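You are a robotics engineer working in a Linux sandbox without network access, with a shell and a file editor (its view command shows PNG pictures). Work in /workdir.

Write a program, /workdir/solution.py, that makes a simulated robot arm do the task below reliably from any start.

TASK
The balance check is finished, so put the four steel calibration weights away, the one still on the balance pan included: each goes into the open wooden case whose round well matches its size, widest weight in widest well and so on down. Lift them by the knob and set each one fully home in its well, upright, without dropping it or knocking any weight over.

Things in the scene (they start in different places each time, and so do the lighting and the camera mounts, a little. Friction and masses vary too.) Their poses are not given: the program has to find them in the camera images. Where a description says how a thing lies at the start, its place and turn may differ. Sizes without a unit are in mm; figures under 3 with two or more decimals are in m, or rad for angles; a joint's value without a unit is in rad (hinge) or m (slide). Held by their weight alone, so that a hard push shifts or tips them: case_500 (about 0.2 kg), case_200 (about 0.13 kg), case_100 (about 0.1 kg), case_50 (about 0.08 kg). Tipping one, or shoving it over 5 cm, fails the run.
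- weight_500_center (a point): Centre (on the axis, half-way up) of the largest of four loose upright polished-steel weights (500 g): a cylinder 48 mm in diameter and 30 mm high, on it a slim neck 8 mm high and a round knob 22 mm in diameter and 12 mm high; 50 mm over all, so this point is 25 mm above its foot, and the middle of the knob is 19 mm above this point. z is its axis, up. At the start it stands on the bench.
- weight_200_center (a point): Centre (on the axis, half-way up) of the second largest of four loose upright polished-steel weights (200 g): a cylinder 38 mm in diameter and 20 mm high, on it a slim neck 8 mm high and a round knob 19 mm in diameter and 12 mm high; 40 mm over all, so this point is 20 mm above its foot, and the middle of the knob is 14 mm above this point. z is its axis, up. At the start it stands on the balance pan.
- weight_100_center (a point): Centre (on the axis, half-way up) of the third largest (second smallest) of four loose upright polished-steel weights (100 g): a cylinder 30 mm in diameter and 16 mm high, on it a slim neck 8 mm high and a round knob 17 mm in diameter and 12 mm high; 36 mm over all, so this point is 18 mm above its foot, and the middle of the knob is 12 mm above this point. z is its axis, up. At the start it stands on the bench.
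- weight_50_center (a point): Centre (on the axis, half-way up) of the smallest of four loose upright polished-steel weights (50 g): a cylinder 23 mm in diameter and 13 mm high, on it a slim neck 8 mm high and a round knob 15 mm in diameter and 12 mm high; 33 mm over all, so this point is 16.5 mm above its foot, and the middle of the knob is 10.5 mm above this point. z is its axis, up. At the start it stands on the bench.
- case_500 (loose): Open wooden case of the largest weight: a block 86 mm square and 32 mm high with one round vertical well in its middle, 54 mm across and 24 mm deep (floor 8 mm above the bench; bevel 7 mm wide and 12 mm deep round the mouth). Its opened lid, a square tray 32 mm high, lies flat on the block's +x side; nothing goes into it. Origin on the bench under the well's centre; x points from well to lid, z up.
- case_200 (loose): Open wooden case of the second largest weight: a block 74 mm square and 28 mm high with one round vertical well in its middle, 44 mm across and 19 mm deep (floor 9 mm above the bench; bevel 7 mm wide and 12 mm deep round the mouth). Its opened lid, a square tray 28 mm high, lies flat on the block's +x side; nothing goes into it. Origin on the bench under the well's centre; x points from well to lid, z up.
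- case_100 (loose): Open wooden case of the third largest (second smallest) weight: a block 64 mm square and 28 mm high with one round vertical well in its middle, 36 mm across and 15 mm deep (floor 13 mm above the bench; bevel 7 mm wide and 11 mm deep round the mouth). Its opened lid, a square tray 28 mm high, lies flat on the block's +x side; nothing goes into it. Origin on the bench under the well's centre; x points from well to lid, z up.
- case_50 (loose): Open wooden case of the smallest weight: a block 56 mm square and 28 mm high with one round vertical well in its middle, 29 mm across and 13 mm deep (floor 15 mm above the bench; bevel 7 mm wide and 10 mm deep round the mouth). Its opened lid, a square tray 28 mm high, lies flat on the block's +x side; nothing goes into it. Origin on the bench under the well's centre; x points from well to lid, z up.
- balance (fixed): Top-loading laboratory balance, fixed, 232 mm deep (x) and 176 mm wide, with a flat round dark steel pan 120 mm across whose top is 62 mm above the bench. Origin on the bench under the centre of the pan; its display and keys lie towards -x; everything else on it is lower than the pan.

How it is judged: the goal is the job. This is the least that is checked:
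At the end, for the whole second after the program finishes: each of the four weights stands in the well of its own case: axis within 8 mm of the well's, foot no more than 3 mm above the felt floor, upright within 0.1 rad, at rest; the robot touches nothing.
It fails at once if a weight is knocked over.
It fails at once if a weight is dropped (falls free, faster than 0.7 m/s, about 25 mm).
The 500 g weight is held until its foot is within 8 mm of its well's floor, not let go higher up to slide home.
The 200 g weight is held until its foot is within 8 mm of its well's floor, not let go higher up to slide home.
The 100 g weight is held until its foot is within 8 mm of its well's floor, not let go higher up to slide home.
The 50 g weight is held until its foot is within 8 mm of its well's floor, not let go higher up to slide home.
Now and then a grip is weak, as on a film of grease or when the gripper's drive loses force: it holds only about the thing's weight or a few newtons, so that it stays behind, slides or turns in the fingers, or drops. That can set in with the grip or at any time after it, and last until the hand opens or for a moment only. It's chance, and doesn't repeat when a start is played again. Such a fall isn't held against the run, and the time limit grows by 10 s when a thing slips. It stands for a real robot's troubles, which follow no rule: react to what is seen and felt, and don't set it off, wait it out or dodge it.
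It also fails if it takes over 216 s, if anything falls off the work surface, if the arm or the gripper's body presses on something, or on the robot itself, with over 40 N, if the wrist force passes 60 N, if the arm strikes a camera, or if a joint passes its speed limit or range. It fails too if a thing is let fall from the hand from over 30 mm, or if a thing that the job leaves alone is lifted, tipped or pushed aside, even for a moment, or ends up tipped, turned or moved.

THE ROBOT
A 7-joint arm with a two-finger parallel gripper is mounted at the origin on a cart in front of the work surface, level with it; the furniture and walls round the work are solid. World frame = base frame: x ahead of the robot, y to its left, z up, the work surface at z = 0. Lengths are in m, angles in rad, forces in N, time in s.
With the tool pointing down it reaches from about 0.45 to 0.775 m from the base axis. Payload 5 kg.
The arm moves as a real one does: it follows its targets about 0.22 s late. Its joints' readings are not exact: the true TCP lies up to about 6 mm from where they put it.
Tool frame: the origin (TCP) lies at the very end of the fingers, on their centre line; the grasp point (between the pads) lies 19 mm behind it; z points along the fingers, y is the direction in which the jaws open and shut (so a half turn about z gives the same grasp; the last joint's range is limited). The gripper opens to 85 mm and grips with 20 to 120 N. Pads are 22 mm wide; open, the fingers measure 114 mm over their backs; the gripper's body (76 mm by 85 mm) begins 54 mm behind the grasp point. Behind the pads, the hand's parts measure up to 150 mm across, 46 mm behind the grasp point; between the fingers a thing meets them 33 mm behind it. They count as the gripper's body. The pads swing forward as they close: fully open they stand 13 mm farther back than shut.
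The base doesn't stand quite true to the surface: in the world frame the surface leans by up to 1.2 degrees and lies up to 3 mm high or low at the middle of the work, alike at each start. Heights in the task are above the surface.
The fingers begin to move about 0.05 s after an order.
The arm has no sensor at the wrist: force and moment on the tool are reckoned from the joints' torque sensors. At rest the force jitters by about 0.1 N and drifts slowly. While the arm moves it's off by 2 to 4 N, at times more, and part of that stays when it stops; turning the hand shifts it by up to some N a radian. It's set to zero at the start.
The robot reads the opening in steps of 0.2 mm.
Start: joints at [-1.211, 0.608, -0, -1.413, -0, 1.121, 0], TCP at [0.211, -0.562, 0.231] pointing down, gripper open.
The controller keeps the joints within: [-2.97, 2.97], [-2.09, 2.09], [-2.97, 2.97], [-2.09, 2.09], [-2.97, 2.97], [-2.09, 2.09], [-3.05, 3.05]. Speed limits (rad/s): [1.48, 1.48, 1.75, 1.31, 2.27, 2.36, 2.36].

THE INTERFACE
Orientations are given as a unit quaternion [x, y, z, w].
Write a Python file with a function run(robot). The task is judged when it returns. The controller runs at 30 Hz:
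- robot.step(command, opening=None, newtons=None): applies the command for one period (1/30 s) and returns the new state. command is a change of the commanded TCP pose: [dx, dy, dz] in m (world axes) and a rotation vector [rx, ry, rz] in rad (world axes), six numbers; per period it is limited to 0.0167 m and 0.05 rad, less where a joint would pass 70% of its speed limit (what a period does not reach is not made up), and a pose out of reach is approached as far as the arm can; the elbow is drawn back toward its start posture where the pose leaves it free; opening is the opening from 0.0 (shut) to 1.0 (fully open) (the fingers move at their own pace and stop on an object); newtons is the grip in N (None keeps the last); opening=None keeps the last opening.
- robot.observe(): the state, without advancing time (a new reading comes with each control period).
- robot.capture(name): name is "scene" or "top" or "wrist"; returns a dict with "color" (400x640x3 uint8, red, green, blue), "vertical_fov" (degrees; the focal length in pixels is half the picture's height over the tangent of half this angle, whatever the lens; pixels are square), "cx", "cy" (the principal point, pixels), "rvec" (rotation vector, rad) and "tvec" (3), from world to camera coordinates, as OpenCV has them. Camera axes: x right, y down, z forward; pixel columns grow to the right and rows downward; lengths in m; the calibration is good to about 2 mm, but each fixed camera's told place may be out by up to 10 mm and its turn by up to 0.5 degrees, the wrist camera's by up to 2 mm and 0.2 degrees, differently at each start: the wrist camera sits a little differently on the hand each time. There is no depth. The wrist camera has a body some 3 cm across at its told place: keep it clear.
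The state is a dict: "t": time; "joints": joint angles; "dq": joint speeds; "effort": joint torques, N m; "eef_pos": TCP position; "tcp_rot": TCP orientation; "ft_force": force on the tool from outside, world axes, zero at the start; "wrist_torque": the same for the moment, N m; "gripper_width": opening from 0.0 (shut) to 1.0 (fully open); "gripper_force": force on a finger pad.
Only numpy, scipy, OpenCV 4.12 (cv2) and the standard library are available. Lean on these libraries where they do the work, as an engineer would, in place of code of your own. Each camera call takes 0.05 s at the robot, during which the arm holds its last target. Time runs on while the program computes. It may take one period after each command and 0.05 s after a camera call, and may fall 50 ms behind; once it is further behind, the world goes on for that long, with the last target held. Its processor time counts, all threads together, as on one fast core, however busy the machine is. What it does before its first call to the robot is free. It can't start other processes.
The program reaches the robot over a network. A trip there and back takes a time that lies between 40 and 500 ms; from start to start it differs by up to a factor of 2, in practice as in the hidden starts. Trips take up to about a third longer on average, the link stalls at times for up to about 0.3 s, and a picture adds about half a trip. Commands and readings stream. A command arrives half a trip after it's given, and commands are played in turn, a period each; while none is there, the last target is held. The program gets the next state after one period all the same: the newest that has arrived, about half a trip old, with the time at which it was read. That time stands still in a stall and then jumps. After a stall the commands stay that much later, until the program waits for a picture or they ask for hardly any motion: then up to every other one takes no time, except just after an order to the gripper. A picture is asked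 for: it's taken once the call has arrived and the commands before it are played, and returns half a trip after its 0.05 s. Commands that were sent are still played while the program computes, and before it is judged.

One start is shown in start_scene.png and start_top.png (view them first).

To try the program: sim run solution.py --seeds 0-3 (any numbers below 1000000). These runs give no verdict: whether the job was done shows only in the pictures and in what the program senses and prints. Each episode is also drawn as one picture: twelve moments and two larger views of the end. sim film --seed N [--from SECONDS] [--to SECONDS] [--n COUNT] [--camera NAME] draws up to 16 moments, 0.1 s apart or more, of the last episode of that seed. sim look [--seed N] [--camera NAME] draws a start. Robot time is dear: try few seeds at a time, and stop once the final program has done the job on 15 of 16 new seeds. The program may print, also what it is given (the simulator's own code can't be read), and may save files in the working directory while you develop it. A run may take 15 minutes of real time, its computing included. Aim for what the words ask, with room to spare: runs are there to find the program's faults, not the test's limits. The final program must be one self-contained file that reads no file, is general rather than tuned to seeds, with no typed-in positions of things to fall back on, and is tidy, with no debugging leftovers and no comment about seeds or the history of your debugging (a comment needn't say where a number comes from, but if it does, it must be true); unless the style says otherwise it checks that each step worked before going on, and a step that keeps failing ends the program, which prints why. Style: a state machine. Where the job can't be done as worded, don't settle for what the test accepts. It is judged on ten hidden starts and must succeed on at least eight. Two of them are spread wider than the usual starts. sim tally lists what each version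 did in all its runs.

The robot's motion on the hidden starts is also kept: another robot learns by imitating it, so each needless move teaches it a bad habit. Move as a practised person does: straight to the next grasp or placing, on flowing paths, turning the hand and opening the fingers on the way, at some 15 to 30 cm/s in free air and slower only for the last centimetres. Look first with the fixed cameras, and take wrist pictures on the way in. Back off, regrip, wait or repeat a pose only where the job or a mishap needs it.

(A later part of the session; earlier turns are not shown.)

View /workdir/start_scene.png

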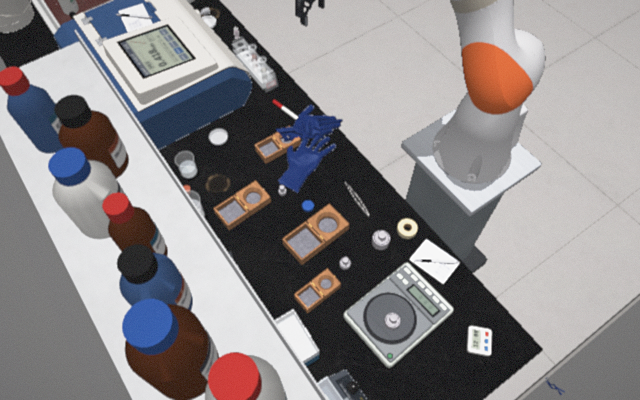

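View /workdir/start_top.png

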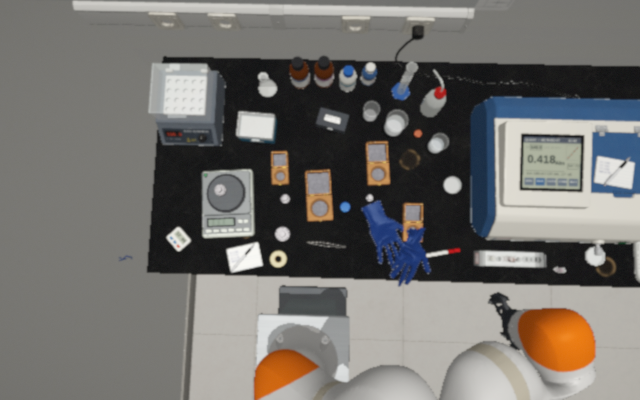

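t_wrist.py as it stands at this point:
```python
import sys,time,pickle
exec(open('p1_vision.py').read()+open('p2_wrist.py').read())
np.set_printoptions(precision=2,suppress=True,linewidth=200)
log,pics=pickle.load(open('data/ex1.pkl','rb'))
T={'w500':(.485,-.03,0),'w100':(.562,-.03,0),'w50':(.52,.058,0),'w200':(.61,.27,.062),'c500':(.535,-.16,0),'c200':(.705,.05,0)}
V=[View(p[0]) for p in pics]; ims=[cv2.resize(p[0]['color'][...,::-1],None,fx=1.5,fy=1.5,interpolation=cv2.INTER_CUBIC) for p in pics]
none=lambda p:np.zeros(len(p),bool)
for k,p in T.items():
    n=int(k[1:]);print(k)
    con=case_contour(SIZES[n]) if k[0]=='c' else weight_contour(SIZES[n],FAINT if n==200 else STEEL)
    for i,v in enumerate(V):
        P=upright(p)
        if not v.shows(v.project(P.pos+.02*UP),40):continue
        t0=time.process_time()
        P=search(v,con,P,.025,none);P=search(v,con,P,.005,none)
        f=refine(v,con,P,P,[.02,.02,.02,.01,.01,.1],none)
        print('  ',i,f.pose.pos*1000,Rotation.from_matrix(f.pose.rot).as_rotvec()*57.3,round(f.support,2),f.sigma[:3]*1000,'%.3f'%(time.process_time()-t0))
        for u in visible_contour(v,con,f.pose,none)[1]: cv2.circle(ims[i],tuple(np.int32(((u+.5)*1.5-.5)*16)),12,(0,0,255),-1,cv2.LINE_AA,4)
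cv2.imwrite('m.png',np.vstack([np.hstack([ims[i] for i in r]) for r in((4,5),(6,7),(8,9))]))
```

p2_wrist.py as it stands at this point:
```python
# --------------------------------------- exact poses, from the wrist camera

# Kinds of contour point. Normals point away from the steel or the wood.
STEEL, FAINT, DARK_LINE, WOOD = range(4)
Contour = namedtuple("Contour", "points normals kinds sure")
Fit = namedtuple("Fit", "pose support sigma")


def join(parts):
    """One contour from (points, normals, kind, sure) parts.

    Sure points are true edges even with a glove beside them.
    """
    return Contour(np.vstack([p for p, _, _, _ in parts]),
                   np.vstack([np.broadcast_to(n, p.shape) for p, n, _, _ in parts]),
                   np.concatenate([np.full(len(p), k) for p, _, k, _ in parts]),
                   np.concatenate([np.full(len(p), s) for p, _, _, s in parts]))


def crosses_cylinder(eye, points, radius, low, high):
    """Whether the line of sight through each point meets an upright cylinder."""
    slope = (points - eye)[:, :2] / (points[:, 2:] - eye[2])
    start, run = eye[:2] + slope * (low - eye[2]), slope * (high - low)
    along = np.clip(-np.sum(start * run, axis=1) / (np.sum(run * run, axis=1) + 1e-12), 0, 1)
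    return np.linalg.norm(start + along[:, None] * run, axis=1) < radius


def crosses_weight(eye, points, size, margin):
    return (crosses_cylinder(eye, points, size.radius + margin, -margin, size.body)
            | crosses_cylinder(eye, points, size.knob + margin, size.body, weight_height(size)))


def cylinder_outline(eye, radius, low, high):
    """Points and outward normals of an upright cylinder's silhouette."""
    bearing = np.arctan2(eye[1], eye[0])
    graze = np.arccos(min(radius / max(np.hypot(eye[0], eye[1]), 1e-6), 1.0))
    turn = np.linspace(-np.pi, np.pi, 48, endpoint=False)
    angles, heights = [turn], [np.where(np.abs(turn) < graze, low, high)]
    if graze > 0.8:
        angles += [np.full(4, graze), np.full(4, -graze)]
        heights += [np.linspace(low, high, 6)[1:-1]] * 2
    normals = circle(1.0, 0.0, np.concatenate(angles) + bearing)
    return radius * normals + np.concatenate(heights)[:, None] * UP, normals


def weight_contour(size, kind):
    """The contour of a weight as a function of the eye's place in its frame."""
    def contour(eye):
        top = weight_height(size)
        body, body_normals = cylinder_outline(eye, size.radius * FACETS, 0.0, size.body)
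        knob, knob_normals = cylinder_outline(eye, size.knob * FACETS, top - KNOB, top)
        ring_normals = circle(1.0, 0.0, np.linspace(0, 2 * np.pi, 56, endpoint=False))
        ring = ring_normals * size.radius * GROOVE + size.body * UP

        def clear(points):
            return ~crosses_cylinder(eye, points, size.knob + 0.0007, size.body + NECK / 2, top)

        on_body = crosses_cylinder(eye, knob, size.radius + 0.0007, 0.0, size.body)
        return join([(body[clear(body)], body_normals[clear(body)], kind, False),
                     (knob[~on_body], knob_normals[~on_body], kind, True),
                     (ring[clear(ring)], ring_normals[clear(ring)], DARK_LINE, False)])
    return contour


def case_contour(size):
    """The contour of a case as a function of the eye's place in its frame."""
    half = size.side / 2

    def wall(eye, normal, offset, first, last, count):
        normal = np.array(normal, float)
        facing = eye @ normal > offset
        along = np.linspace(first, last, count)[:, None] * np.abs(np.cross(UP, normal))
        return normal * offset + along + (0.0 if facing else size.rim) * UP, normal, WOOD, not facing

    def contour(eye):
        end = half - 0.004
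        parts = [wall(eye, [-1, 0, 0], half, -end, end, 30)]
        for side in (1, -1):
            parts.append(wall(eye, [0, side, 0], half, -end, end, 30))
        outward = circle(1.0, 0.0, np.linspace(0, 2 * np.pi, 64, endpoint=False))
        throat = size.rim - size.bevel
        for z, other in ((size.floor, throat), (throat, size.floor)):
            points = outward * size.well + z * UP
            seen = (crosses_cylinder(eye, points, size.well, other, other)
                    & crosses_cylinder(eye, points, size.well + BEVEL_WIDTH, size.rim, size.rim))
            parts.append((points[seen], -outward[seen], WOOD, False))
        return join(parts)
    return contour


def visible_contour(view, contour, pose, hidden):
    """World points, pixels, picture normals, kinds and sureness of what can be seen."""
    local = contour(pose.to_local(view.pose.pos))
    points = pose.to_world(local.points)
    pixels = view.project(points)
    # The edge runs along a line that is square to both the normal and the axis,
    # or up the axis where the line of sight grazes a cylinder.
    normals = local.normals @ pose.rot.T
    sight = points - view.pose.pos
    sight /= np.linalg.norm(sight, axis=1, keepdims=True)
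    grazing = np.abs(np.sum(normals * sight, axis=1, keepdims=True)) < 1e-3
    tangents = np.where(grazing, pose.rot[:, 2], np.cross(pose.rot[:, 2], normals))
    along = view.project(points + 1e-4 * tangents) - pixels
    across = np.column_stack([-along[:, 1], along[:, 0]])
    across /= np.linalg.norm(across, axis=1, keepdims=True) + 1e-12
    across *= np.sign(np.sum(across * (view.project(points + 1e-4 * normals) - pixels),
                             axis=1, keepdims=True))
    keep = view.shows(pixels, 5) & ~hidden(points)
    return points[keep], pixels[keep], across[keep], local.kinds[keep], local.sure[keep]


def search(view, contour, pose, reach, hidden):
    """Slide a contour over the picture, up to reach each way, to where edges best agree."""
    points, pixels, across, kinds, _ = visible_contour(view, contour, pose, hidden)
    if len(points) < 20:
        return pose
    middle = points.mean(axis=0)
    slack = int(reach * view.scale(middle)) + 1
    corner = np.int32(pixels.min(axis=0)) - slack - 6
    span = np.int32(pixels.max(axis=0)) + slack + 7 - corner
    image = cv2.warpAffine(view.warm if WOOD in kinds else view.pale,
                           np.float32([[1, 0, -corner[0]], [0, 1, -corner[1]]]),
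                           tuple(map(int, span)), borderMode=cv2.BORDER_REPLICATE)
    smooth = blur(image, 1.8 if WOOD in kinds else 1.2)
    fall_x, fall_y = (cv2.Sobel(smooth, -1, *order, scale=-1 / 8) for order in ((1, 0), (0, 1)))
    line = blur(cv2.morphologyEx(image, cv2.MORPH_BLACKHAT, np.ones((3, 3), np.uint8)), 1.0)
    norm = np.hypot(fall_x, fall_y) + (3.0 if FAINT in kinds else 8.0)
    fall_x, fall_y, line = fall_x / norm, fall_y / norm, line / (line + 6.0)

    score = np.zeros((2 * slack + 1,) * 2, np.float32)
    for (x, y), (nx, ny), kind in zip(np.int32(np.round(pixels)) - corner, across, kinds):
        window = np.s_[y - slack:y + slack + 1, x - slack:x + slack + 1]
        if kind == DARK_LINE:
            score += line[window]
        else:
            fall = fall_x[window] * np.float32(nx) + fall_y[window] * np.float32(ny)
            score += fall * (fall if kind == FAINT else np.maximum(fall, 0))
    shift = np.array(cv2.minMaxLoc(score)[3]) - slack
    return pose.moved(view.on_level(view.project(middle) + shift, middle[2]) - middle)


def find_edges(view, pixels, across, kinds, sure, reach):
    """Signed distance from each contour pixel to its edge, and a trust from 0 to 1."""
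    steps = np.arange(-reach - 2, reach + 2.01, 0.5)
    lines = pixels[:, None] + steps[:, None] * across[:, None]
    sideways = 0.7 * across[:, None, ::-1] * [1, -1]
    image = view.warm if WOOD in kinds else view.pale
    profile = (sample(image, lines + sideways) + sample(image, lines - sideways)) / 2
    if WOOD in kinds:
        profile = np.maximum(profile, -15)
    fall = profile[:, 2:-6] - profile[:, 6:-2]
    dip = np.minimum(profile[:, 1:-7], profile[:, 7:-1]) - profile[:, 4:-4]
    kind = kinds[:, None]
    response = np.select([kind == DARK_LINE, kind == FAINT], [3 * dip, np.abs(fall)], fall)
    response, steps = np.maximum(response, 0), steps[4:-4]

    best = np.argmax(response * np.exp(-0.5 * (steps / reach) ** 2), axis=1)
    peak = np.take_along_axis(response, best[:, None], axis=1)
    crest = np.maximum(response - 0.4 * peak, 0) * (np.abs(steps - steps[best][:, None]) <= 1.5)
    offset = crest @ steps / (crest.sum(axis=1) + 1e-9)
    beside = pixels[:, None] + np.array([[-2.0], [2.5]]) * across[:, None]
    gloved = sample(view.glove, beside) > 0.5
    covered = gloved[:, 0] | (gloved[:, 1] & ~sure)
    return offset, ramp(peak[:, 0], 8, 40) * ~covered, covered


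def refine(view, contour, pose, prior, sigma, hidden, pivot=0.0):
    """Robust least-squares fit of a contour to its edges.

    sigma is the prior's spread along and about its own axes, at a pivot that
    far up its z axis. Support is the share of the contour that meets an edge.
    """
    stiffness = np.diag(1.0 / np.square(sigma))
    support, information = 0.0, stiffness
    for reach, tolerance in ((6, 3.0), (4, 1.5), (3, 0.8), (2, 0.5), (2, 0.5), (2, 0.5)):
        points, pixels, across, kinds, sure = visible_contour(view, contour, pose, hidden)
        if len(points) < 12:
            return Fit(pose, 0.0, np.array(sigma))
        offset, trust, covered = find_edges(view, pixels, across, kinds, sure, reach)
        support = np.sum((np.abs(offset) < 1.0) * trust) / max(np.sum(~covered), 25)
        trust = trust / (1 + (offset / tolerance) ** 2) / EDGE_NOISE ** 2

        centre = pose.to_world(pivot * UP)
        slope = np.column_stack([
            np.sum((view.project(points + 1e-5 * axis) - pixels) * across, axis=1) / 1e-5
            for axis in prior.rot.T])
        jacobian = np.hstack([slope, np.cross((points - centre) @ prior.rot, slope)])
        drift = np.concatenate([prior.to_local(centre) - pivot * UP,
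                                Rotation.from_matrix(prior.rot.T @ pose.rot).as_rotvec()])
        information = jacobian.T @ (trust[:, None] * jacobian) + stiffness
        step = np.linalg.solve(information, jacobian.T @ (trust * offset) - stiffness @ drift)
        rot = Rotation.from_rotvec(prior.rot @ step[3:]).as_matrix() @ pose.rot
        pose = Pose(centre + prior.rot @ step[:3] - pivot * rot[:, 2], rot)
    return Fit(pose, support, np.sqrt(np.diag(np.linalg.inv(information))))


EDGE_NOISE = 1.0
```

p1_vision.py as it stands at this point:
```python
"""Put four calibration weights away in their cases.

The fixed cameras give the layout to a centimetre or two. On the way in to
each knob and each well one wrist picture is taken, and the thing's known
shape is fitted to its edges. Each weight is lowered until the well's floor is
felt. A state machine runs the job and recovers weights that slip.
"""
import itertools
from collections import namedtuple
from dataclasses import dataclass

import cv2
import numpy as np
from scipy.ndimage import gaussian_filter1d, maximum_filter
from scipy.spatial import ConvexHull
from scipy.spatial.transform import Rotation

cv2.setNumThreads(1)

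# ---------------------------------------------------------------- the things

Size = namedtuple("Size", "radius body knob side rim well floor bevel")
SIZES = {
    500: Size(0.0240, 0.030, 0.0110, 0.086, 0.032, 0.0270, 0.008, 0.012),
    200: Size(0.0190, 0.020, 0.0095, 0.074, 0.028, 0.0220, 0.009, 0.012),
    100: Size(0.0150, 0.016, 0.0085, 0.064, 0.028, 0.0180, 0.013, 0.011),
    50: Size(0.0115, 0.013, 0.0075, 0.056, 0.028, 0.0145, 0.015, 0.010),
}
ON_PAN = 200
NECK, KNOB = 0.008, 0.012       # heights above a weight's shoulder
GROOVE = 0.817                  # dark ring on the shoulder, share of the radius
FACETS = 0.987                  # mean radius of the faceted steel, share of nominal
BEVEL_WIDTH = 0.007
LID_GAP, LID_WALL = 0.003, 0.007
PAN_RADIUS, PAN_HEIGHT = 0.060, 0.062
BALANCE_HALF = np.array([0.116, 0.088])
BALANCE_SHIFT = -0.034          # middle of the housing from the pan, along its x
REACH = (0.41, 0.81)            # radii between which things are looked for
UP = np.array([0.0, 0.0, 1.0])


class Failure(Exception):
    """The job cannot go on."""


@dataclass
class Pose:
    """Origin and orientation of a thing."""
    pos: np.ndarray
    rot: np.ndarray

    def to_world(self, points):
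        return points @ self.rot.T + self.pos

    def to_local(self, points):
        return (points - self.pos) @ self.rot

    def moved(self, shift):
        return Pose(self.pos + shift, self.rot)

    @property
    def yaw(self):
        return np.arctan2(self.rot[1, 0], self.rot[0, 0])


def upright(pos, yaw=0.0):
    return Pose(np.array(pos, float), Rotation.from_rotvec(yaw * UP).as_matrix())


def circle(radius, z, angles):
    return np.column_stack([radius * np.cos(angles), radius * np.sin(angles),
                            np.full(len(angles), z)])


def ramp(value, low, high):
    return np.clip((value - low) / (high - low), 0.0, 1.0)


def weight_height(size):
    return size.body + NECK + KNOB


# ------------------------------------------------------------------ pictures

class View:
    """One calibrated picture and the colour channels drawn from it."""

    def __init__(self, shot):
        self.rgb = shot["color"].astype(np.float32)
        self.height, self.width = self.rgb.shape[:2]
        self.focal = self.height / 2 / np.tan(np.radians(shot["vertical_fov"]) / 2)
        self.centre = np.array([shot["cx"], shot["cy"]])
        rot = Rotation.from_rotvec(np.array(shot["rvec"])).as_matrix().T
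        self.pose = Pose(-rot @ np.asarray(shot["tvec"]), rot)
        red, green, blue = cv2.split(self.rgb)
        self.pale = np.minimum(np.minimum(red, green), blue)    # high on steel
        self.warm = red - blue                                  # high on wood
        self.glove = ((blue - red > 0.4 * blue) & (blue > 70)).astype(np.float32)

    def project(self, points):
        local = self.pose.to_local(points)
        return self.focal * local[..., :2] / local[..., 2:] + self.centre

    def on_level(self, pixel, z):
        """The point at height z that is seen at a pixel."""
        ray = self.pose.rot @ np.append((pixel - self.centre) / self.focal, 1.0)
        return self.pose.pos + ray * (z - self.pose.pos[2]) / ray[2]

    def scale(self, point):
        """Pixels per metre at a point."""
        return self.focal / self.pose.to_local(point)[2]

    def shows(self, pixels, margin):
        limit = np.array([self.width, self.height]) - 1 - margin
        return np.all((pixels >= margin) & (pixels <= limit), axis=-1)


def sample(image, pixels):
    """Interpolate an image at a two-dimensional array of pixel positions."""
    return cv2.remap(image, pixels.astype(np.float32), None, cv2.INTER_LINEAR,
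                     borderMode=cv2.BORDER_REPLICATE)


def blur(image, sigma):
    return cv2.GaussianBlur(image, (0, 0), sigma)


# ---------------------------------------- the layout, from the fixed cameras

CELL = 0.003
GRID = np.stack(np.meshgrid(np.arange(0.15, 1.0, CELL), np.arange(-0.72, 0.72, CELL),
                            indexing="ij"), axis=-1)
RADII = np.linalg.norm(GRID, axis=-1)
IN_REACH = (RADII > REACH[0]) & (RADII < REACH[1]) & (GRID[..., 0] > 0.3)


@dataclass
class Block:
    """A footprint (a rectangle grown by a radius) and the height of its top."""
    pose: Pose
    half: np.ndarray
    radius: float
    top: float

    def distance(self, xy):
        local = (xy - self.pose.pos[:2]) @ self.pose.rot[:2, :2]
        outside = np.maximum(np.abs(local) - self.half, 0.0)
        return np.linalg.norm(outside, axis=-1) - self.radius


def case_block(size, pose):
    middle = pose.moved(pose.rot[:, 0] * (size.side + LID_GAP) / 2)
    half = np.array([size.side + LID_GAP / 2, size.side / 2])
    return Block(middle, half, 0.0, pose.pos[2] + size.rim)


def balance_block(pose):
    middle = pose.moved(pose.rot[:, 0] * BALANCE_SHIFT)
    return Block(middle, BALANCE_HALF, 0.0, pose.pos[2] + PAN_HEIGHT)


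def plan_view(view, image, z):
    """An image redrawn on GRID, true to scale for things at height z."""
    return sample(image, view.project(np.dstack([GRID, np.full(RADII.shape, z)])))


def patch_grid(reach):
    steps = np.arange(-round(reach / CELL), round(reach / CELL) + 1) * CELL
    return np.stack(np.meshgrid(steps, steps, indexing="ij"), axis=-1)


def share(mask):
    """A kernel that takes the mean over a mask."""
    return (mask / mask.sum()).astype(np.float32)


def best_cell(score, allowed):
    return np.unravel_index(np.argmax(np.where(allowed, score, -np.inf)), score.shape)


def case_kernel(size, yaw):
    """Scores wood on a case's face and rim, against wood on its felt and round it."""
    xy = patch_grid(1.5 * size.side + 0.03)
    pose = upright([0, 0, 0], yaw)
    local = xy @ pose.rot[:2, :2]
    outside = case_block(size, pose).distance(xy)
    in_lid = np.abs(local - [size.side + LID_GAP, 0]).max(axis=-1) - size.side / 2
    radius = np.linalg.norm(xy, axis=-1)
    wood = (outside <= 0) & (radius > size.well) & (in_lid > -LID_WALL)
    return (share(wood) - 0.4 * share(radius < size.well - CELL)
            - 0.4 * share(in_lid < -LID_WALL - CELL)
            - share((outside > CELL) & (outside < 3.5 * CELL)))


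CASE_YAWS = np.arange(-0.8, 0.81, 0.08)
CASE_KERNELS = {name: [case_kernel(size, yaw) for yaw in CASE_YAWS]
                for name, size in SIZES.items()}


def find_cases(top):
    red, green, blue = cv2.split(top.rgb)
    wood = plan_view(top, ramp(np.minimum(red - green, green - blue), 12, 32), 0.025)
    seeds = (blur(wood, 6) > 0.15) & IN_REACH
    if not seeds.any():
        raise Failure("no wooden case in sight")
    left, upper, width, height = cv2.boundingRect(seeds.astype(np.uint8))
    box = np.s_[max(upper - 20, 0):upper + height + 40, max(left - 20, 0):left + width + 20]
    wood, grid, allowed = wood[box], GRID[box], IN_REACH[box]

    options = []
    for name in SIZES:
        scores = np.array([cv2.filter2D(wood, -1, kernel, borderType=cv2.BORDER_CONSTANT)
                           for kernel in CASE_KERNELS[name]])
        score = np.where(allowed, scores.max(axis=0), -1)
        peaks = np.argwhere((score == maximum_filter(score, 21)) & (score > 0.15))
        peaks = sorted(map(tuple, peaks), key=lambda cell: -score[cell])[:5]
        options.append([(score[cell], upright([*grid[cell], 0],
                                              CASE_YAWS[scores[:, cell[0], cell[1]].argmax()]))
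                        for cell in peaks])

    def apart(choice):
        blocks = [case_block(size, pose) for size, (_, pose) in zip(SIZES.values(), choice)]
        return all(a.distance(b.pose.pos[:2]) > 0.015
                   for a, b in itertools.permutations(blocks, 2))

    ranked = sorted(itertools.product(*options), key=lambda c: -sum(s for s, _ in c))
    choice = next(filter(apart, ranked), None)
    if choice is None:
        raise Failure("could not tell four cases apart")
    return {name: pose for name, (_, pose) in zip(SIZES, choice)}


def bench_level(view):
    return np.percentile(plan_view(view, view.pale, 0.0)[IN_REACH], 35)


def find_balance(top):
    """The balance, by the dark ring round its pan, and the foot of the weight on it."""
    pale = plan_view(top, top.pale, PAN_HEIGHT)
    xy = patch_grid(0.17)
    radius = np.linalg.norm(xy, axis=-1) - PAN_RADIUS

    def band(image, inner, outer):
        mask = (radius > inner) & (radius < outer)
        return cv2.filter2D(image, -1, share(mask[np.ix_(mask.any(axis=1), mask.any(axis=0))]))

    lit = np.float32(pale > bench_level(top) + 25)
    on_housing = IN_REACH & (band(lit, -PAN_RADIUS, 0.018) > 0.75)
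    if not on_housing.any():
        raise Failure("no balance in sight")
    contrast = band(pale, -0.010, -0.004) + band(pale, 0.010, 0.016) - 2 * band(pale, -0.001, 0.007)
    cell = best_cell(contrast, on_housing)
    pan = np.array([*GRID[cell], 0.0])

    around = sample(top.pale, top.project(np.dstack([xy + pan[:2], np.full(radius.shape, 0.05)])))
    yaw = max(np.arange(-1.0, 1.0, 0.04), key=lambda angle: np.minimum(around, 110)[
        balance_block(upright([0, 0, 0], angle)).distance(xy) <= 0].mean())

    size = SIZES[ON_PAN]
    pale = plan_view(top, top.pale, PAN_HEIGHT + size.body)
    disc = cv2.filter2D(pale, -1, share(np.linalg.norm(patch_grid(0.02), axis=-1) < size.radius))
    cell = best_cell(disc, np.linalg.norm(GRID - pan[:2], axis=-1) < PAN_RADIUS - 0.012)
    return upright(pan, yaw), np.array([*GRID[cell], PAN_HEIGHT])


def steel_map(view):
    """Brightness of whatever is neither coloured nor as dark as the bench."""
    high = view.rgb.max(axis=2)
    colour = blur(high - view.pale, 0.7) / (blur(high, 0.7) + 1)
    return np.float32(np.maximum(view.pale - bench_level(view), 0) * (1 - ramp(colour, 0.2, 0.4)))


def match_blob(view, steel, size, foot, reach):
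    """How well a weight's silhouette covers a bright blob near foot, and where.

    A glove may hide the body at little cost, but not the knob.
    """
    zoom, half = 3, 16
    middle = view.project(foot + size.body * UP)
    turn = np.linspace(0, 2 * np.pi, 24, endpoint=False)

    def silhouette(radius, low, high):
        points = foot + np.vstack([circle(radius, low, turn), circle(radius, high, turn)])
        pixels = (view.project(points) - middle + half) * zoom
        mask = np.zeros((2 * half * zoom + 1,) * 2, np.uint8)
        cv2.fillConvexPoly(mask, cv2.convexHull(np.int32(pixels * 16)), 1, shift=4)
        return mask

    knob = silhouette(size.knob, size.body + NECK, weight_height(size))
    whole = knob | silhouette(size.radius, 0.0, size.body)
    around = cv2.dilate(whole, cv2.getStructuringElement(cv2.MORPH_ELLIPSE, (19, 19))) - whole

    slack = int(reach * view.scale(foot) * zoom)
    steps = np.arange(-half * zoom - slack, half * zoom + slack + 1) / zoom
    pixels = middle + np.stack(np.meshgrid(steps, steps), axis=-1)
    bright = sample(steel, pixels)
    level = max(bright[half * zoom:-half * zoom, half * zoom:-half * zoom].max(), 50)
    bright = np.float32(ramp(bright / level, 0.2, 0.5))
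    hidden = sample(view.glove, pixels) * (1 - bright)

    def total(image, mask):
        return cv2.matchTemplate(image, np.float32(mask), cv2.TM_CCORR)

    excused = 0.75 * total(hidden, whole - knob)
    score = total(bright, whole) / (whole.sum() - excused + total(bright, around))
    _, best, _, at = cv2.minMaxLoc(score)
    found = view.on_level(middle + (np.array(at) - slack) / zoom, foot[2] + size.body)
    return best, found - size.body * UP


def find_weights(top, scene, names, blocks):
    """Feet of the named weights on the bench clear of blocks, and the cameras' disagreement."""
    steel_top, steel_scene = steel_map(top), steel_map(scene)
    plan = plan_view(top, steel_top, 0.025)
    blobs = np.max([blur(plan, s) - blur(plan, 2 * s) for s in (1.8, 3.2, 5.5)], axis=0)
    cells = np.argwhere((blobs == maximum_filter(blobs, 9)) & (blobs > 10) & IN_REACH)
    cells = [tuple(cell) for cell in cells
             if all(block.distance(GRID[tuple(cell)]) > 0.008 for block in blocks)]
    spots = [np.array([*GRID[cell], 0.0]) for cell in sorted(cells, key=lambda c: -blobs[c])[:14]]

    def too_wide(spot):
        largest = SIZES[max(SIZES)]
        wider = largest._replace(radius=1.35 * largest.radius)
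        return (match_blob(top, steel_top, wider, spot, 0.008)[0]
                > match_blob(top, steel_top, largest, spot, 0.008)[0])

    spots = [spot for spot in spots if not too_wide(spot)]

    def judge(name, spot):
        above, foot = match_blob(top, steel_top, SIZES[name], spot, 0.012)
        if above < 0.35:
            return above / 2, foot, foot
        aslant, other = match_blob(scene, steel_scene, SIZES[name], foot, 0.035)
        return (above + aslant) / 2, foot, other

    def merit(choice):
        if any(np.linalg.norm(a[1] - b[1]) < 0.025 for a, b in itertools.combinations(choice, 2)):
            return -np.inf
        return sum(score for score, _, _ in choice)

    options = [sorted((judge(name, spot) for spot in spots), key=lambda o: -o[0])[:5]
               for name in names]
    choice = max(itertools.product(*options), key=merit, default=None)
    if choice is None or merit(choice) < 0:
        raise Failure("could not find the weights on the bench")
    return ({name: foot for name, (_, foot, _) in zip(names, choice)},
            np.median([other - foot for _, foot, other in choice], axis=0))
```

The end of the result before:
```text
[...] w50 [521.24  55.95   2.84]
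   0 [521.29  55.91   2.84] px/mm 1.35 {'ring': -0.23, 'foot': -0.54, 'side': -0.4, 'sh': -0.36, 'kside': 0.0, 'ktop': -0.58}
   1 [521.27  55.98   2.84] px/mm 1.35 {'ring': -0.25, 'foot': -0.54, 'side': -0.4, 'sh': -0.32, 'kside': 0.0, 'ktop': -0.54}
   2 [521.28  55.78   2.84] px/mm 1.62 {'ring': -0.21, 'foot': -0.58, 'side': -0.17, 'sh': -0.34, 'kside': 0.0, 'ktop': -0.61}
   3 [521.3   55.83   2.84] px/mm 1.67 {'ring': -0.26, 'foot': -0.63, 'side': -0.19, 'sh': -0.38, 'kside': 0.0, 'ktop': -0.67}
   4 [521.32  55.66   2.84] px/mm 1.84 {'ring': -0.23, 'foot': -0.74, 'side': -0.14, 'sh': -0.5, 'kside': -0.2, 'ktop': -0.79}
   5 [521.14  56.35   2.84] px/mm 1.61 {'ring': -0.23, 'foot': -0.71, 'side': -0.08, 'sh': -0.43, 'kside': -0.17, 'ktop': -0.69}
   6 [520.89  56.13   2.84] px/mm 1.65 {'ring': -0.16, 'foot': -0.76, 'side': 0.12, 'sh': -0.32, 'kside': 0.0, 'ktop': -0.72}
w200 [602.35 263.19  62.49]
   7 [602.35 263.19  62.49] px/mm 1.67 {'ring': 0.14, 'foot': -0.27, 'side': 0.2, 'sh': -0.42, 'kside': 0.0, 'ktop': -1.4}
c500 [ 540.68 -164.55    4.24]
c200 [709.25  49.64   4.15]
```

```bash
cd /workdir; python3 - <<'E'
s=open('p1_vision.py').read()
a=s.index('GROOVE =');b=s.index('BEVEL_WIDTH')
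s=s[:a]+'''GROOVE = (0.83, -0.00028)       # radius of the dark ring on the shoulder: share, offset
FACETS = 0.987                  # mean radius of the faceted steel, share of nominal
CHAMFER = 0.001                 # on the steel's rims
'''+s[b:]
open('p1_vision.py','w').write(s)
s=open('p2_wrist.py').read()
s=s.replace("size.radius * FACETS, 0.0, size.body)","size.radius * FACETS,\n                                              CHAMFER, size.body - CHAMFER)")
s=s.replace("size.knob * FACETS, top - KNOB, top)","size.knob * FACETS,\n                                              top - KNOB, top - CHAMFER)")
s=s.replace("ring_normals * size.radius * GROOVE +","ring_normals * np.polyval(GROOVE, size.radius) +")
s=s.replace("\n\nEDGE_NOISE = 1.0\n","\n\n")
s=s.replace('''Contour = namedtuple''','''BLOOM = np.array([0.1, 0.05, 0.0, 0.25])    # pixels by which each kind of edge spreads
EDGE_NOISE = 1.0                            # pixels
Contour = namedtuple''')
s=s.replace("(crest.sum(axis=1) + 1e-9)\n","(crest.sum(axis=1) + 1e-9) - BLOOM[kinds]\n")
open('p2_wrist.py','w').write(s)
s=open('p1_vision.py').read()
s=s.replace('''    def moved(self''','''    def __matmul__(self, other):
        return Pose(self.to_world(other.pos), self.rot @ other.rot)

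    def inverse(self):
        return Pose(-self.pos @ self.rot, self.rot.T)

    def moved(self''')
s=s.replace('''    @property
    def yaw(self):
        return np.arctan2(self.rot[1, 0], self.rot[0, 0])
''','''    @property
    def yaw(self):
        return np.arctan2(self.rot[1, 0], self.rot[0, 0])

    @property
    def tilt(self):
        return np.arccos(np.clip(self.rot[2, 2], -1, 1))
''')
s=s.replace('''def balance_block''','''def weight_block(size, pose):
    return Block(pose, np.zeros(2), size.radius, pose.pos[2] + weight_height(size))


def balance_block''')
open('p1_vision.py','w').write(s)
E
python3 t_wrist.py | cut -c1-80
cat > p3_arm.py <<'E'
class Bench:
    """The height of the leaning bench, learnt from the things that stand on it."""
    ROUGHNESS = 0.0007

    def __init__(self):
        self.information = np.diag(1 / np.square([0.006, 0.015, 0.015]))
        self.evidence = np.zeros(3)

    @staticmethod
    def terms(pos):
        return np.array([1.0, pos[0] - np.mean(REACH), pos[1]])

    def height(self, pos):
        """Height under a point and its spread."""
        gain = np.linalg.solve(self.information, self.terms(pos))
        return gain @ self.evidence, np.sqrt(gain @ self.terms(pos) + self.ROUGHNESS ** 2)

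    def learn(self, pos, z, spread):
        """Take in a height that was fitted with this bench's own height as its prior."""
        prior, prior_spread = self.height(pos)
        news = spread ** -2 - prior_spread ** -2
        if news > 0.004 ** -2:
            measured = (z / spread ** 2 - prior / prior_spread ** 2) / news
            trust = 1 / (1 / news + self.ROUGHNESS ** 2)
            self.information += trust * np.outer(self.terms(pos), self.terms(pos))
            self.evidence += trust * measured * self.terms(pos)


# ------------------------------------------------------------------- the arm

PERIOD = 1 / 30
FULL_OPENING = 0.085
PAD_HALF_WIDTH, FINGER_THICKNESS = 0.011, 0.0145
SHOULDER_HEIGHT, UPPER_ARM, FOREARM, WRIST_TO_TCP = 0.36, 0.42, 0.40, 0.30
ELBOW_SPEED, TURN_SPEED = 0.7, 1.0      # rad/s, under what the controller lets through
ACCELERATION = 0.6
INNER_RADIUS = 0.45
PATH_STEP = 0.001
TOOL_TO_HAND = np.diag([1.0, -1.0, -1.0])


def rounded_path(waypoints, rounding):
    """Closely spaced points through the waypoints, with the corners rounded off."""
    waypoints = np.array(waypoints)
    along = np.append(0, np.cumsum(np.linalg.norm(np.diff(waypoints, axis=0), axis=1) + 1e-9))
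    even = np.linspace(0, along[-1], int(along[-1] / PATH_STEP) + 3)
    points = np.column_stack([np.interp(even, along, column) for column in waypoints.T])
    pad = int(4 * rounding / PATH_STEP) + 1
    padded = np.pad(points, ((pad, pad), (0, 0)), mode="reflect", reflect_type="odd")
    return gaussian_filter1d(padded, rounding / PATH_STEP, axis=0)[pad:-pad]


def elbow_angle(points):
    span = (np.sum(points[:, :2] ** 2, axis=1)
            + (points[:, 2] + WRIST_TO_TCP - SHOULDER_HEIGHT) ** 2)
    return np.arccos(np.clip((span - UPPER_ARM ** 2 - FOREARM ** 2) / (2 * UPPER_ARM * FOREARM),
                             -1, 1))


class Arm:
    """Moves the hand, whose frame is the tool's turned over so that z points up."""

    def __init__(self, robot):
        self.robot = robot
        self.state = robot.observe()
        self.target = self.pose
        self.mount = self.pose.inverse() @ View(robot.capture("wrist")).pose

    @property
    def pose(self):
        rot = Rotation.from_quat(self.state["tcp_rot"]).as_matrix() @ TOOL_TO_HAND
        return Pose(np.array(self.state["eef_pos"]), rot)

    @property
    def gap(self):
        return self.state["gripper_width"] * FULL_OPENING

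    @property
    def lift_force(self):
        return self.state["ft_force"][2]

    def step(self, target=None, gap=None, newtons=None):
        target = target or self.target
        turn = Rotation.from_matrix(target.rot @ self.target.rot.T).as_rotvec()
        self.state = self.robot.step([*(target.pos - self.target.pos), *turn],
                                     None if gap is None else gap / FULL_OPENING, newtons)
        self.target = target

    def wait(self, done, seconds):
        """Hold still until done() or the time is up; says which."""
        for _ in range(round(seconds / PERIOD)):
            if done():
                return True
            self.step()
        return done()

    def arrived(self, tolerance):
        return np.linalg.norm(self.pose.pos - self.target.pos) < tolerance

    def look(self):
        """A wrist picture, and the hand's pose as it was taken."""
        view = View(self.robot.capture("wrist"))
        self.state = self.robot.observe()
        if not self.wait(lambda: self.arrived(0.005), 1.5):
            self.target = self.pose     # the controller cut the last move short
        return view, view.pose @ self.mount.inverse()

    def follow(self, waypoints, rot, speed, rounding=0.008, gap=None, alarm=lambda: False):
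        """Flow through waypoints while turning to rot. Brakes and says False on alarm()."""
        start = self.target
        points = rounded_path([start.pos, *waypoints], rounding)
        along = np.append(0, np.cumsum(np.linalg.norm(np.diff(points, axis=0), axis=1) + 1e-9))
        turn = Rotation.from_matrix(rot @ start.rot.T).as_rotvec()
        level = np.append(0, np.cumsum(np.linalg.norm(np.diff(points[:, :2], axis=0), axis=1)))
        progress = level / level[-1] if level[-1] > 0.03 else along / along[-1]
        turned = progress ** 2 * (3 - 2 * progress)

        def rate(values):
            return np.gradient(values, along, axis=0)

        bend = np.linalg.norm(rate(rate(points)), axis=1)
        limit = np.min([np.full(len(along), speed),
                        np.sqrt(ACCELERATION / (bend + 1e-6)),
                        ELBOW_SPEED / (np.abs(rate(elbow_angle(points))) + 1e-6),
                        TURN_SPEED / (np.linalg.norm(turn) * rate(turned) + 1e-6)], axis=0)
        limit[-1] = 0.0
        braking = 2 * ACCELERATION * along
        limit = np.sqrt(np.minimum.accumulate((limit ** 2 + braking)[::-1])[::-1] - braking + 1e-12)

        done, pace, stopping = 0.0, 0.0, False
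        while done < along[-1]:
            stopping = stopping or alarm()
            if stopping:
                pace -= 3 * ACCELERATION * PERIOD
                if pace <= 0:
                    break
            else:
                ahead = np.interp(done + pace * PERIOD / 2, along, limit)
                pace = min(pace + ACCELERATION * PERIOD, max(ahead, 0.01))
            done = min(done + pace * PERIOD, along[-1])
            pos = np.array([np.interp(done, along, column) for column in points.T])
            part = Rotation.from_rotvec(turn * np.interp(done, along, turned))
            self.step(Pose(pos, part.as_matrix() @ start.rot), gap)
            gap = None
        return not stopping


def behind_fingers(view, hand, gap):
    """A test for points that the fingers hide from the wrist camera."""
    eye = hand.to_local(view.pose.pos)
    heights = np.linspace(0.0, 0.07, 15)[:, None]
    flare = ramp(heights, 0.025, 0.05)

    def hidden(points):
        local = hand.to_local(points)
        part = (heights - eye[2]) / (local[:, 2] - eye[2])
        x, y = (np.abs(eye[i] + part * (local[:, i] - eye[i])) for i in (0, 1))
        inside = ((x < PAD_HALF_WIDTH + 0.003 + 0.008 * flare) & (y > gap / 2 - 0.002)
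                  & (y < gap / 2 + FINGER_THICKNESS + 0.002 + 0.04 * flare))
        return np.any(inside & (part < 1), axis=0)
    return hidden


def route(start, end, blocks, radius, hang):
    """Waypoints of one low arch from start to end that clears the blocks.

    What hangs from the hand has the given radius and reaches hang below the TCP.
    """
    part = np.linspace(0, 1, 80)
    xy = start[:2] + part[:, None] * (end - start)[:2]
    radii = np.linalg.norm(xy, axis=1)
    lack = min(INNER_RADIUS + 0.02, radii[0], radii[-1]) - radii.min()
    xy *= (1 + max(lack, 0) * 4 * part * (1 - part) / radii)[:, None]
    along = part * max(np.linalg.norm((end - start)[:2]), 1e-4)

    need = np.minimum(start[2] + LIFT_OFF + along, LOW_CLUTTER + hang)
    need[0], need[-1] = max(need[0], start[2]), max(need[-1], end[2])
    for block in blocks:
        distance = block.distance(xy) - 0.012
        for reach, below in ((radius, hang), (0.032, 0.0)):
            need = np.maximum(need, block.top + HEADROOM + below
                              - 2 * np.maximum(distance - reach, 0))
    outline = np.vstack([np.column_stack([part, need]), [[0, -1], [1, -1]]])
    arch = np.sort([i for i in ConvexHull(outline).vertices if i < len(part)])
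    return [*np.column_stack([xy, np.interp(part, part[arch], need[arch])]), end]


def roomiest_yaw(tcp, gap, blocks):
    """The least turn of the hand that leaves the open fingers room among the blocks."""
    back = gap / 2 + FINGER_THICKNESS
    corners = np.array([[x * width, y * reach, z] for x in (-1, 0, 1) for y in (-1, 1)
                        for width, reach, z in ((PAD_HALF_WIDTH, back, 0.0),
                                                (0.015, back + 0.012, 0.03),
                                                (0.02, back + 0.03, 0.05))])

    def cost(yaw):
        points = upright(tcp, yaw).to_world(corners)
        room = min((np.maximum(block.distance(points[:, :2]), points[:, 2] - block.top).min()
                    for block in blocks), default=1.0)
        return abs(yaw) + 150 * max(0.012 - room, 0)
    return min(np.linspace(-1.5, 1.5, 21), key=cost)


E
cat > p4_job.py <<'E'
# ------------------------------------------------------------------- the job

FREE_SPEED, NEAR_SPEED, SEAT_SPEED = 0.27, 0.14, 0.09
LIFT_OFF = 0.018        # straight up before any move sideways
HEADROOM = 0.016        # over whatever is passed
LOW_CLUTTER = 0.040     # height of the odds and ends on the bench
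TIP_HEIGHT = 0.0055     # of the fingertips over a weight's shoulder
KNOB_ROOM = 0.009       # between the knob and each open pad
GRIP = 22.0             # N
TOUCH = 3.0             # N that count as contact
FEEL_FROM, FEEL_PAST = 0.002, 0.003     # above and below where the floor was seen
FEEL_LEAD = 0.0012      # the target runs at most this far ahead of the newest reading
GOOD_FIT = 0.45
TRIES = 5


class Job:
    """The state machine. Each state is a method that returns the next state."""

    def __init__(self, robot):
        self.robot = robot
        self.arm = Arm(robot)
        self.bench = Bench()
        self.cases, self.weights, self.balance = {}, {}, None
        self.unseen = []                # poses that only the fixed cameras have given
        self.todo = []
        self.in_hand = None             # pose of the held weight in the hand's frame
        self.jaw_centre = None          # where the wrist camera sees the middle of the jaws, in y
        self.strayed = set()            # weights that no longer stand where they began
        self.lost_at = None
        self.tries = dict.fromkeys(SIZES, 0)

    def run(self):
        state = self.survey
        while state:
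            state = state()

    # -- what is known

    @property
    def name(self):
        return self.todo[0]

    @property
    def size(self):
        return SIZES[self.name]

    @property
    def open_gap(self):
        return 2 * (self.size.knob + KNOB_ROOM)

    def blocks(self, without=None):
        return ([balance_block(self.balance)]
                + [case_block(SIZES[name], pose) for name, pose in self.cases.items()]
                + [weight_block(SIZES[name], pose) for name, pose in self.weights.items()
                   if name != without])

    def slipped_out(self):
        """Whether the jaws have closed past the knob; notes where that began."""
        if self.arm.gap > 2 * self.size.knob - 0.001:
            self.lost_at = self.arm.pose @ self.in_hand
        return self.arm.gap < 2 * self.size.knob - 0.003

    def setback(self, why):
        print(f"{self.name} g weight: {why}")
        self.tries[self.name] += 1
        if self.tries[self.name] > TRIES:
            raise Failure(f"the {self.name} g weight keeps failing; last: {why}")

    def locate(self, view, contour, pose, stand, hidden):
        """Fit a thing that stands at a height over the bench, and update pose in place."""
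        z, spread = self.bench.height(pose.pos)
        guess = Pose(np.append(pose.pos[:2], z + stand), pose.rot)
        first_sight = len(self.unseen) == len(self.weights) + len(self.cases) + 1
        for reach in (0.03, 0.045) if first_sight else (0.012, 0.035):
            start = search(view, contour, search(view, contour, guess, reach, hidden), 0.004, hidden)
            fit = refine(view, contour, start, start, [0.01, 0.01, spread, 0.008, 0.008, 0.1], hidden)
            if fit.support > GOOD_FIT:
                break
        else:
            return False
        self.bench.learn(pose.pos, fit.pose.pos[2] - stand, fit.sigma[2])
        if any(pose is other for other in self.unseen):
            # The fixed cameras' error is much the same for all that is still unseen.
            self.unseen = [other for other in self.unseen if other is not pose]
            shift = (fit.pose.pos - pose.pos) * [1, 1, 0] * (1.0 if first_sight else 0.5)
            for other in self.unseen:
                rise = self.bench.height(other.pos)[0] - other.pos[2]
                on_pan = other is self.weights[ON_PAN]
                other.pos = other.pos + shift + (rise + on_pan * PAN_HEIGHT) * UP
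        pose.pos, pose.rot = fit.pose.pos, upright(fit.pose.pos, fit.pose.yaw).rot
        return True

    def travel(self, goal, gap=None):
        """Arch over to a pose, with or without a weight. False if the weight is lost."""
        if self.in_hand is None:
            waypoints = route(self.arm.target.pos, goal.pos, self.blocks(), 0.0, 0.0)
            return self.arm.follow(waypoints, goal.rot, FREE_SPEED, 0.012, gap)
        waypoints = route(self.arm.target.pos, goal.pos, self.blocks(without=self.name),
                          self.size.radius, -self.in_hand.pos[2])
        return self.arm.follow(waypoints, goal.rot, FREE_SPEED, 0.012, alarm=self.slipped_out)

    # -- states

    def survey(self):
        """Find everything with the fixed cameras and settle the order of work."""
        top, scene = View(self.robot.capture("top")), View(self.robot.capture("scene"))
        self.cases = find_cases(top)
        self.balance, on_pan = find_balance(top)
        feet, disagreement = find_weights(top, scene, [n for n in SIZES if n != ON_PAN],
                                          self.blocks())
        self.weights = {name: upright(foot) for name, foot in {**feet, ON_PAN: on_pan}.items()}
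        self.unseen = [self.balance, *self.cases.values(), *self.weights.values()]
        for pose in self.unseen:
            pose.pos = pose.pos + disagreement / 2

        def empty_travel(order):
            return sum(np.linalg.norm(self.cases[a].pos - self.weights[b].pos)
                       for a, b in zip(order, order[1:]))

        # The largest goes first: it is the easiest to measure and stands in the way most.
        first, *rest = SIZES
        self.todo = min(([first, *order] for order in itertools.permutations(rest)),
                        key=empty_travel)
        return self.approach

    def approach(self):
        """Come over the knob and measure the weight on the way in."""
        size, weight = self.size, self.weights[self.name]
        tcp = weight.to_world((size.body + TIP_HEIGHT) * UP)
        yaw = roomiest_yaw(tcp, self.open_gap, self.blocks(without=self.name))
        self.travel(upright(weight.pos + (weight_height(size) + 0.028) * UP, yaw), self.open_gap)
        view, hand = self.arm.look()
        hidden = behind_fingers(view, hand, self.arm.gap)
        on_pan = self.name == ON_PAN
        contour = weight_contour(size, FAINT if on_pan else STEEL)
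        if not self.locate(view, contour, weight, on_pan * PAN_HEIGHT, hidden):
            raise Failure("weight not seen")
        return self.grasp

    def grasp(self):
        """Go down round the knob and close on it."""
        arm, size, weight = self.arm, self.size, self.weights[self.name]
        rot = arm.target.rot
        tcp = weight.to_world((size.body + TIP_HEIGHT) * UP) - rot[:, 1] * (self.jaw_centre or 0.0)
        arm.follow([tcp + 0.024 * rot[:, 2], tcp], rot, NEAR_SPEED, 0.005)
        arm.wait(lambda: False, 0.2)
        arm.step(gap=0.0, newtons=GRIP)
        arm.wait(lambda: arm.state["gripper_force"] > GRIP / 2 or arm.gap < size.knob, 1.5)
        if abs(arm.gap - 2 * size.knob) > 0.0012:
            raise Failure(f"gap {arm.gap}")
        self.in_hand = arm.pose.inverse() @ Pose(weight.pos, rot)
        return self.carry

    def carry(self):
        """Bring the weight over its well; measure the case, and the weight in the hand."""
        size, case = self.size, self.cases[self.name]
        foot = upright(case.pos + [-0.012, 0.0, size.rim + HEADROOM + 0.002])
        if not self.travel(foot @ self.in_hand.inverse()):
            return self.recover
        view, hand = self.arm.look()
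        if self.slipped_out():
            return self.recover
        fingers = behind_fingers(view, hand, self.arm.gap)
        held = hand @ self.in_hand
        contour = weight_contour(size, FAINT)
        fit = refine(view, contour, search(view, contour, held, 0.004, fingers), held,
                     [0.0005, 0.002, 0.0015, 0.005, 0.02, 0.01], fingers, size.body + NECK + KNOB / 2)
        held = fit.pose
        self.in_hand = hand.inverse() @ held
        self.jaw_centre = self.in_hand.pos[1]
        eye = held.to_local(view.pose.pos)

        def hidden(points):
            return fingers(points) | crosses_weight(eye, held.to_local(points), size, 0.0015)

        if not self.locate(view, case_contour(size), case, 0.0, hidden):
            raise Failure("case not seen")
        return self.seat

    def seat(self):
        """Lower the weight into the well until the floor is felt."""
        arm, size, case = self.arm, self.size, self.cases[self.name]
        rot = arm.target.rot
        home = case.pos + size.floor * UP - rot @ self.in_hand.pos
        free = arm.lift_force
        arm.follow([home + (size.rim - size.floor + 0.004) * UP, home + FEEL_FROM * UP],
                   rot, SEAT_SPEED, 0.005)
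        for _ in range(150):
            if arm.lift_force - free > TOUCH + 2:
                break
            z = min(arm.target.pos[2], max(arm.pose.pos[2] - FEEL_LEAD, arm.target.pos[2] - 0.004 * PERIOD))
            arm.step(Pose(np.append(home[:2], z), rot))
        print("contact", arm.pose.pos[2] - home[2])
        arm.wait(lambda: False, 0.7)
        return self.release

    def release(self):
        arm, size = self.arm, self.size
        arm.step(gap=self.open_gap)
        if not arm.wait(lambda: arm.gap > 2 * size.knob + 0.002, 2.0):
            raise Failure("the gripper does not open")
        self.weights[self.name] = upright(self.cases[self.name].pos + size.floor * UP)
        self.in_hand = None
        self.todo.pop(0)
        return self.approach if self.todo else self.finish

    def recover(self):
        self.arm.wait(lambda: False, 1.0)
        self.arm.look()
        raise Failure("slipped")

    def finish(self):
        self.arm.follow([self.arm.target.pos + 0.06 * UP], self.arm.target.rot, FREE_SPEED)
        print("all four weights are in their cases")


def run(robot):
    try:
        Job(robot).run()
    except Failure as failure:
        print(f"stopped: {failure}")
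E
cat > harness.py <<'E'

# ---- development harness
import pickle as _pk, time as _tm
_run=run; _refine=refine; _LOG={'steps':[],'pics':[],'fits':[],'ev':[]}
np.set_printoptions(precision=2,suppress=True,linewidth=200)
def refine(view,contour,pose,prior,sigma,hidden,pivot=0.0):
    f=_refine(view,contour,pose,prior,sigma,hidden,pivot)
    _LOG['fits'].append((len(_LOG['pics'])-1,visible_contour(view,contour,f.pose,hidden)[1],f.support,f.pose.pos,f.pose.rot,prior.pos,prior.rot))
    if not _QUIET[0]: print('    fit',f.pose.pos*1e3,'d',(f.pose.pos-prior.pos)*1e3,'rot',Rotation.from_matrix(prior.rot.T@f.pose.rot).as_rotvec()*57.3,'sup %.2f sz %.2f'%(f.support,f.sigma[2]*1e3))
    return f
_QUIET=[False]
class _R:
    def __init__(s,r): s.r=r; s.p=None; s.fn='data/run_%d.pkl'%_tm.time_ns()
    def observe(s):
        st=s.r.observe()
        if s.p is None: s.p=np.array(st['eef_pos'])
        return st
    def capture(s,n):
        c=s.r.capture(n); _LOG['pics'].append((n,c,len(_LOG['steps']))); return c
    def step(s,c,o=None,n=None):
        st=s.r.step(c,o,n); s.p=s.p+c[:3]; _LOG['steps'].append((s.p,o,st)); return st
def _jobrun(self):
    state=self.survey
    while state:
        _QUIET[0]=state.__name__ in('recover','hunt')
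        if state.__name__ in('approach','recover','inspect','hunt','finish'): print('%.1f'%self.arm.state['t'],state.__name__,self.todo[:1])
        _LOG['ev'].append((len(_LOG['steps']),state.__name__,self.todo[:1]))
        state=state()
Job.run=_jobrun
def run(robot):
    r=_R(robot); print(r.fn)
    try:
        _run(r)
        for _ in range(12): r.step([0.0]*6)
        r.capture('wrist')
    finally: _pk.dump(_LOG,open(r.fn,'wb'))
E
cat > build.sh <<'E'
cat p1_vision.py p2_wrist.py p3_arm.py p4_job.py > solution.py; cat solution.py harness.py > dev.py
E
cat > show.py <<'E'
import sys,pickle,cv2,numpy as np
np.set_printoptions(precision=2,suppress=True,linewidth=200)
L=pickle.load(open(sys.argv[1],'rb')); ims=[]
for i,(n,c,k) in enumerate(L['pics']):
    if n!='wrist' or i==0: continue
    im=c['color'][...,::-1].copy()
    F=[f for f in L['fits'] if f[0]==i]
    if len(F)>3: F=[max(F[:-1],key=lambda f:f[2]),F[-1]]
    for f in F:
        for u in f[1]: cv2.circle(im,tuple(np.int32(u*16)),8,(0,0,255),-1,cv2.LINE_AA,4)
    ims.append(im)
while len(ims)%3: ims.append(ims[0]*0)
cv2.imwrite('m.png',np.vstack([np.hstack(ims[i:i+3]) for i in range(0,len(ims),3)]))
if len(sys.argv)>2:
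    ev=L['ev']+[(len(L['steps']),'end',0)]
    for (a,n,w),(b,_,_) in zip(ev,ev[1:]):
        if n in sys.argv[3:] and (sys.argv[2]=='all' or str(w[0]) in sys.argv[2].split(',')):
            print('--',n,w)
            for p,o,s in L['steps'][a:b:2]: print('%.2f'%s['t'],p*1e3,(s['eef_pos']-p)*1e3,s['ft_force'].round(1),'%.1f %.1f'%(s['gripper_width']*85,s['gripper_force']))
E
sh build.sh; sim run dev.py --seeds 0
```

```text
w500
   0 [489.21 -32.81   3.68] [-0.17 -0.03  0.  ] 1.0 [0.29 0.21 0.87] 0.010
   1 [489.17 -32.72   3.61] [-0.19 -0.02 -0.  ] 0.99 [0.29 0.2  0.87] 0.008
   2 [489.25 -33.01   3.78] [-0.2  -0.09  0.  ] 1.0 [0.26 0.19 0.62] 0.008
   3 [489.27 -32.97   3.86] [-0.24 -0.04  0.  ] 1.0 [0.25 0.18 0.58] 0.008
   4 [489.3  -33.15   3.9 ] [-0.23 -0.05 -0.  ] 1.0 [0.23 0.17 0.48] 0.009
   5 [489.27 -32.48   3.97] [-0.12  0.02 -0.  ] 1.0 [0.4  0.18 0.54] 0.009
   6 [488.51 -32.5    3.12] [-0.13  0.05 -0.  ] 1.0 [0.35 0.23 0.57] 0.008
   9 [490.15 -33.16   4.48] [-0.16  0.02 -0.  ] 1.0 [0.3  0.37 0.49] 0.009
   10 [490.66 -33.6    4.28] [-0.28  0.06 -0.  ] 1.0 [0.22 0.33 0.61] 0.008
w100
   0 [562.03 -30.2    2.03] [ 0.21  0.07 -0.  ] 0.9 [0.16 0.21 1.55] 0.008
   1 [562.07 -30.3    3.01] [ 0.14  0.05 -0.01] 0.92 [0.17 0.18 1.56] 0.008
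   2 [562.06 -30.64   2.97] [ 0.04  0.04 -0.03] 0.62 [0.17 0.16 1.22] 0.008
   3 [562.09 -30.58   3.14] [ 0.05  0.04 -0.02] 0.62 [0.16 0.16 1.14] 0.008
   4 [562.1  -30.78   3.25] [0.08 0.06 0.  ] 0.75 [0.16 0.15 0.9 ] 0.008
   5 [561.59 -30.19   2.21] [0.   0.34 0.  ] 0.97 [0.33 0.15 1.06] 0.008
   6 [561.27 -30.52   2.19] [-0.31  0.28  0.  ] 1.0 [0.22 0.27 1.05] 0.008
   8 [560.69 -29.73   2.03] [-0.03  0.04  0.  ] 0.31 [2.6  1.15 3.85] 0.008
   9 [562.89 -30.55   3.81] [0.1  0.08 0.  ] 0.98 [0.15 0.49 0.8 ] 0.009
w50
   0 [520.64  57.54  -1.18] [-0.06  0.03  0.  ] 0.85 [0.35 0.82 2.19] 0.008
   1 [520.69  57.35  -0.78] [-0.05  0.04  0.  ] 0.83 [0.35 0.77 2.24] 0.008
   2 [520.96  56.46   1.42] [-0.04  0.09  0.  ] 0.85 [0.29 0.6  1.46] 0.009
   3 [520.93  56.6    1.27] [-0.07  0.1   0.  ] 0.83 [0.27 0.58 1.36] 0.009
   4 [521.02  56.27   1.77] [-0.07  0.09 -0.  ] 0.89 [0.24 0.51 1.08] 0.008
   5 [520.84  56.56   2.44] [-0.16  0.07  0.  ] 0.88 [0.58 0.54 1.15] 0.008
   6 [520.17  56.34   1.36] [-0.01  0.38  0.  ] 1.0 [0.5  0.19 1.37] 0.008
   7 [517.8   56.03  -0.57] [-0.    0.01 -0.  ] 0.94 [1.01 1.07 1.69] 0.008
   11 [519.68  55.79   1.65] [-0.1   0.23 -0.  ] 0.99 [0.28 0.24 0.54] 0.010
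w200
   7 [602.8  263.03  63.91] [-0.01  0.18  0.  ] 0.83 [0.38 0.18 0.97] 0.007
c500
   0 [ 540.51 -164.66    3.68] [-0.28 -0.25  1.18] 0.99 [0.16 0.23 0.49] 0.011
   1 [ 540.55 -164.54    3.75] [-0.29 -0.26  1.19] 0.99 [0.15 0.25 0.49] 0.011
   2 [ 540.56 -164.76    4.19] [-0.33 -0.22  1.26] 0.99 [0.13 0.23 0.37] 0.013
   3 [ 540.49 -164.77    3.99] [-0.34 -0.06  1.33] 0.99 [0.13 0.23 0.37] 0.012
   4 [ 540.48 -164.88    4.27] [-0.33  0.05  1.32] 0.99 [0.14 0.23 0.39] 0.013
   5 [ 540.29 -164.33    3.98] [-0.13 -0.02  1.11] 1.0 [0.22 0.22 0.34] 0.012
   9 [ 541.48 -164.71    5.04] [-0.36 -0.41  1.22] 0.99 [0.15 0.12 0.28] 0.012
   10 [ 541.94 -165.17    5.01] [-0.47 -0.55  1.16] 0.97 [0.12 0.14 0.36] 0.013
c200
   8 [709.23  49.57   3.51] [-0.07 -0.3   2.26] 0.99 [0.15 0.13 0.35] 0.012
seed 0: ran (8.97 s, 0.47 s of it while the program computed)
  peaks (forces smoothed over 0.04 s; joint_speed as a share of its limit): {'wrist_N': 14.06, 'joint_speed': 0.37}
  printed:
    data/run_1799226632993085288.pkl
    0.0 approach [500]
        fit [489.33 -33.33   3.96] d [ 1.33 -0.67  3.96] rot [-0.18 -0.07 -0.  ] sup 1.00 sz 0.50
    stopped: gap 0.020594086651053868
seed 0 drawn, picture: /workdir/pics/film_7_0.png
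1 run
```

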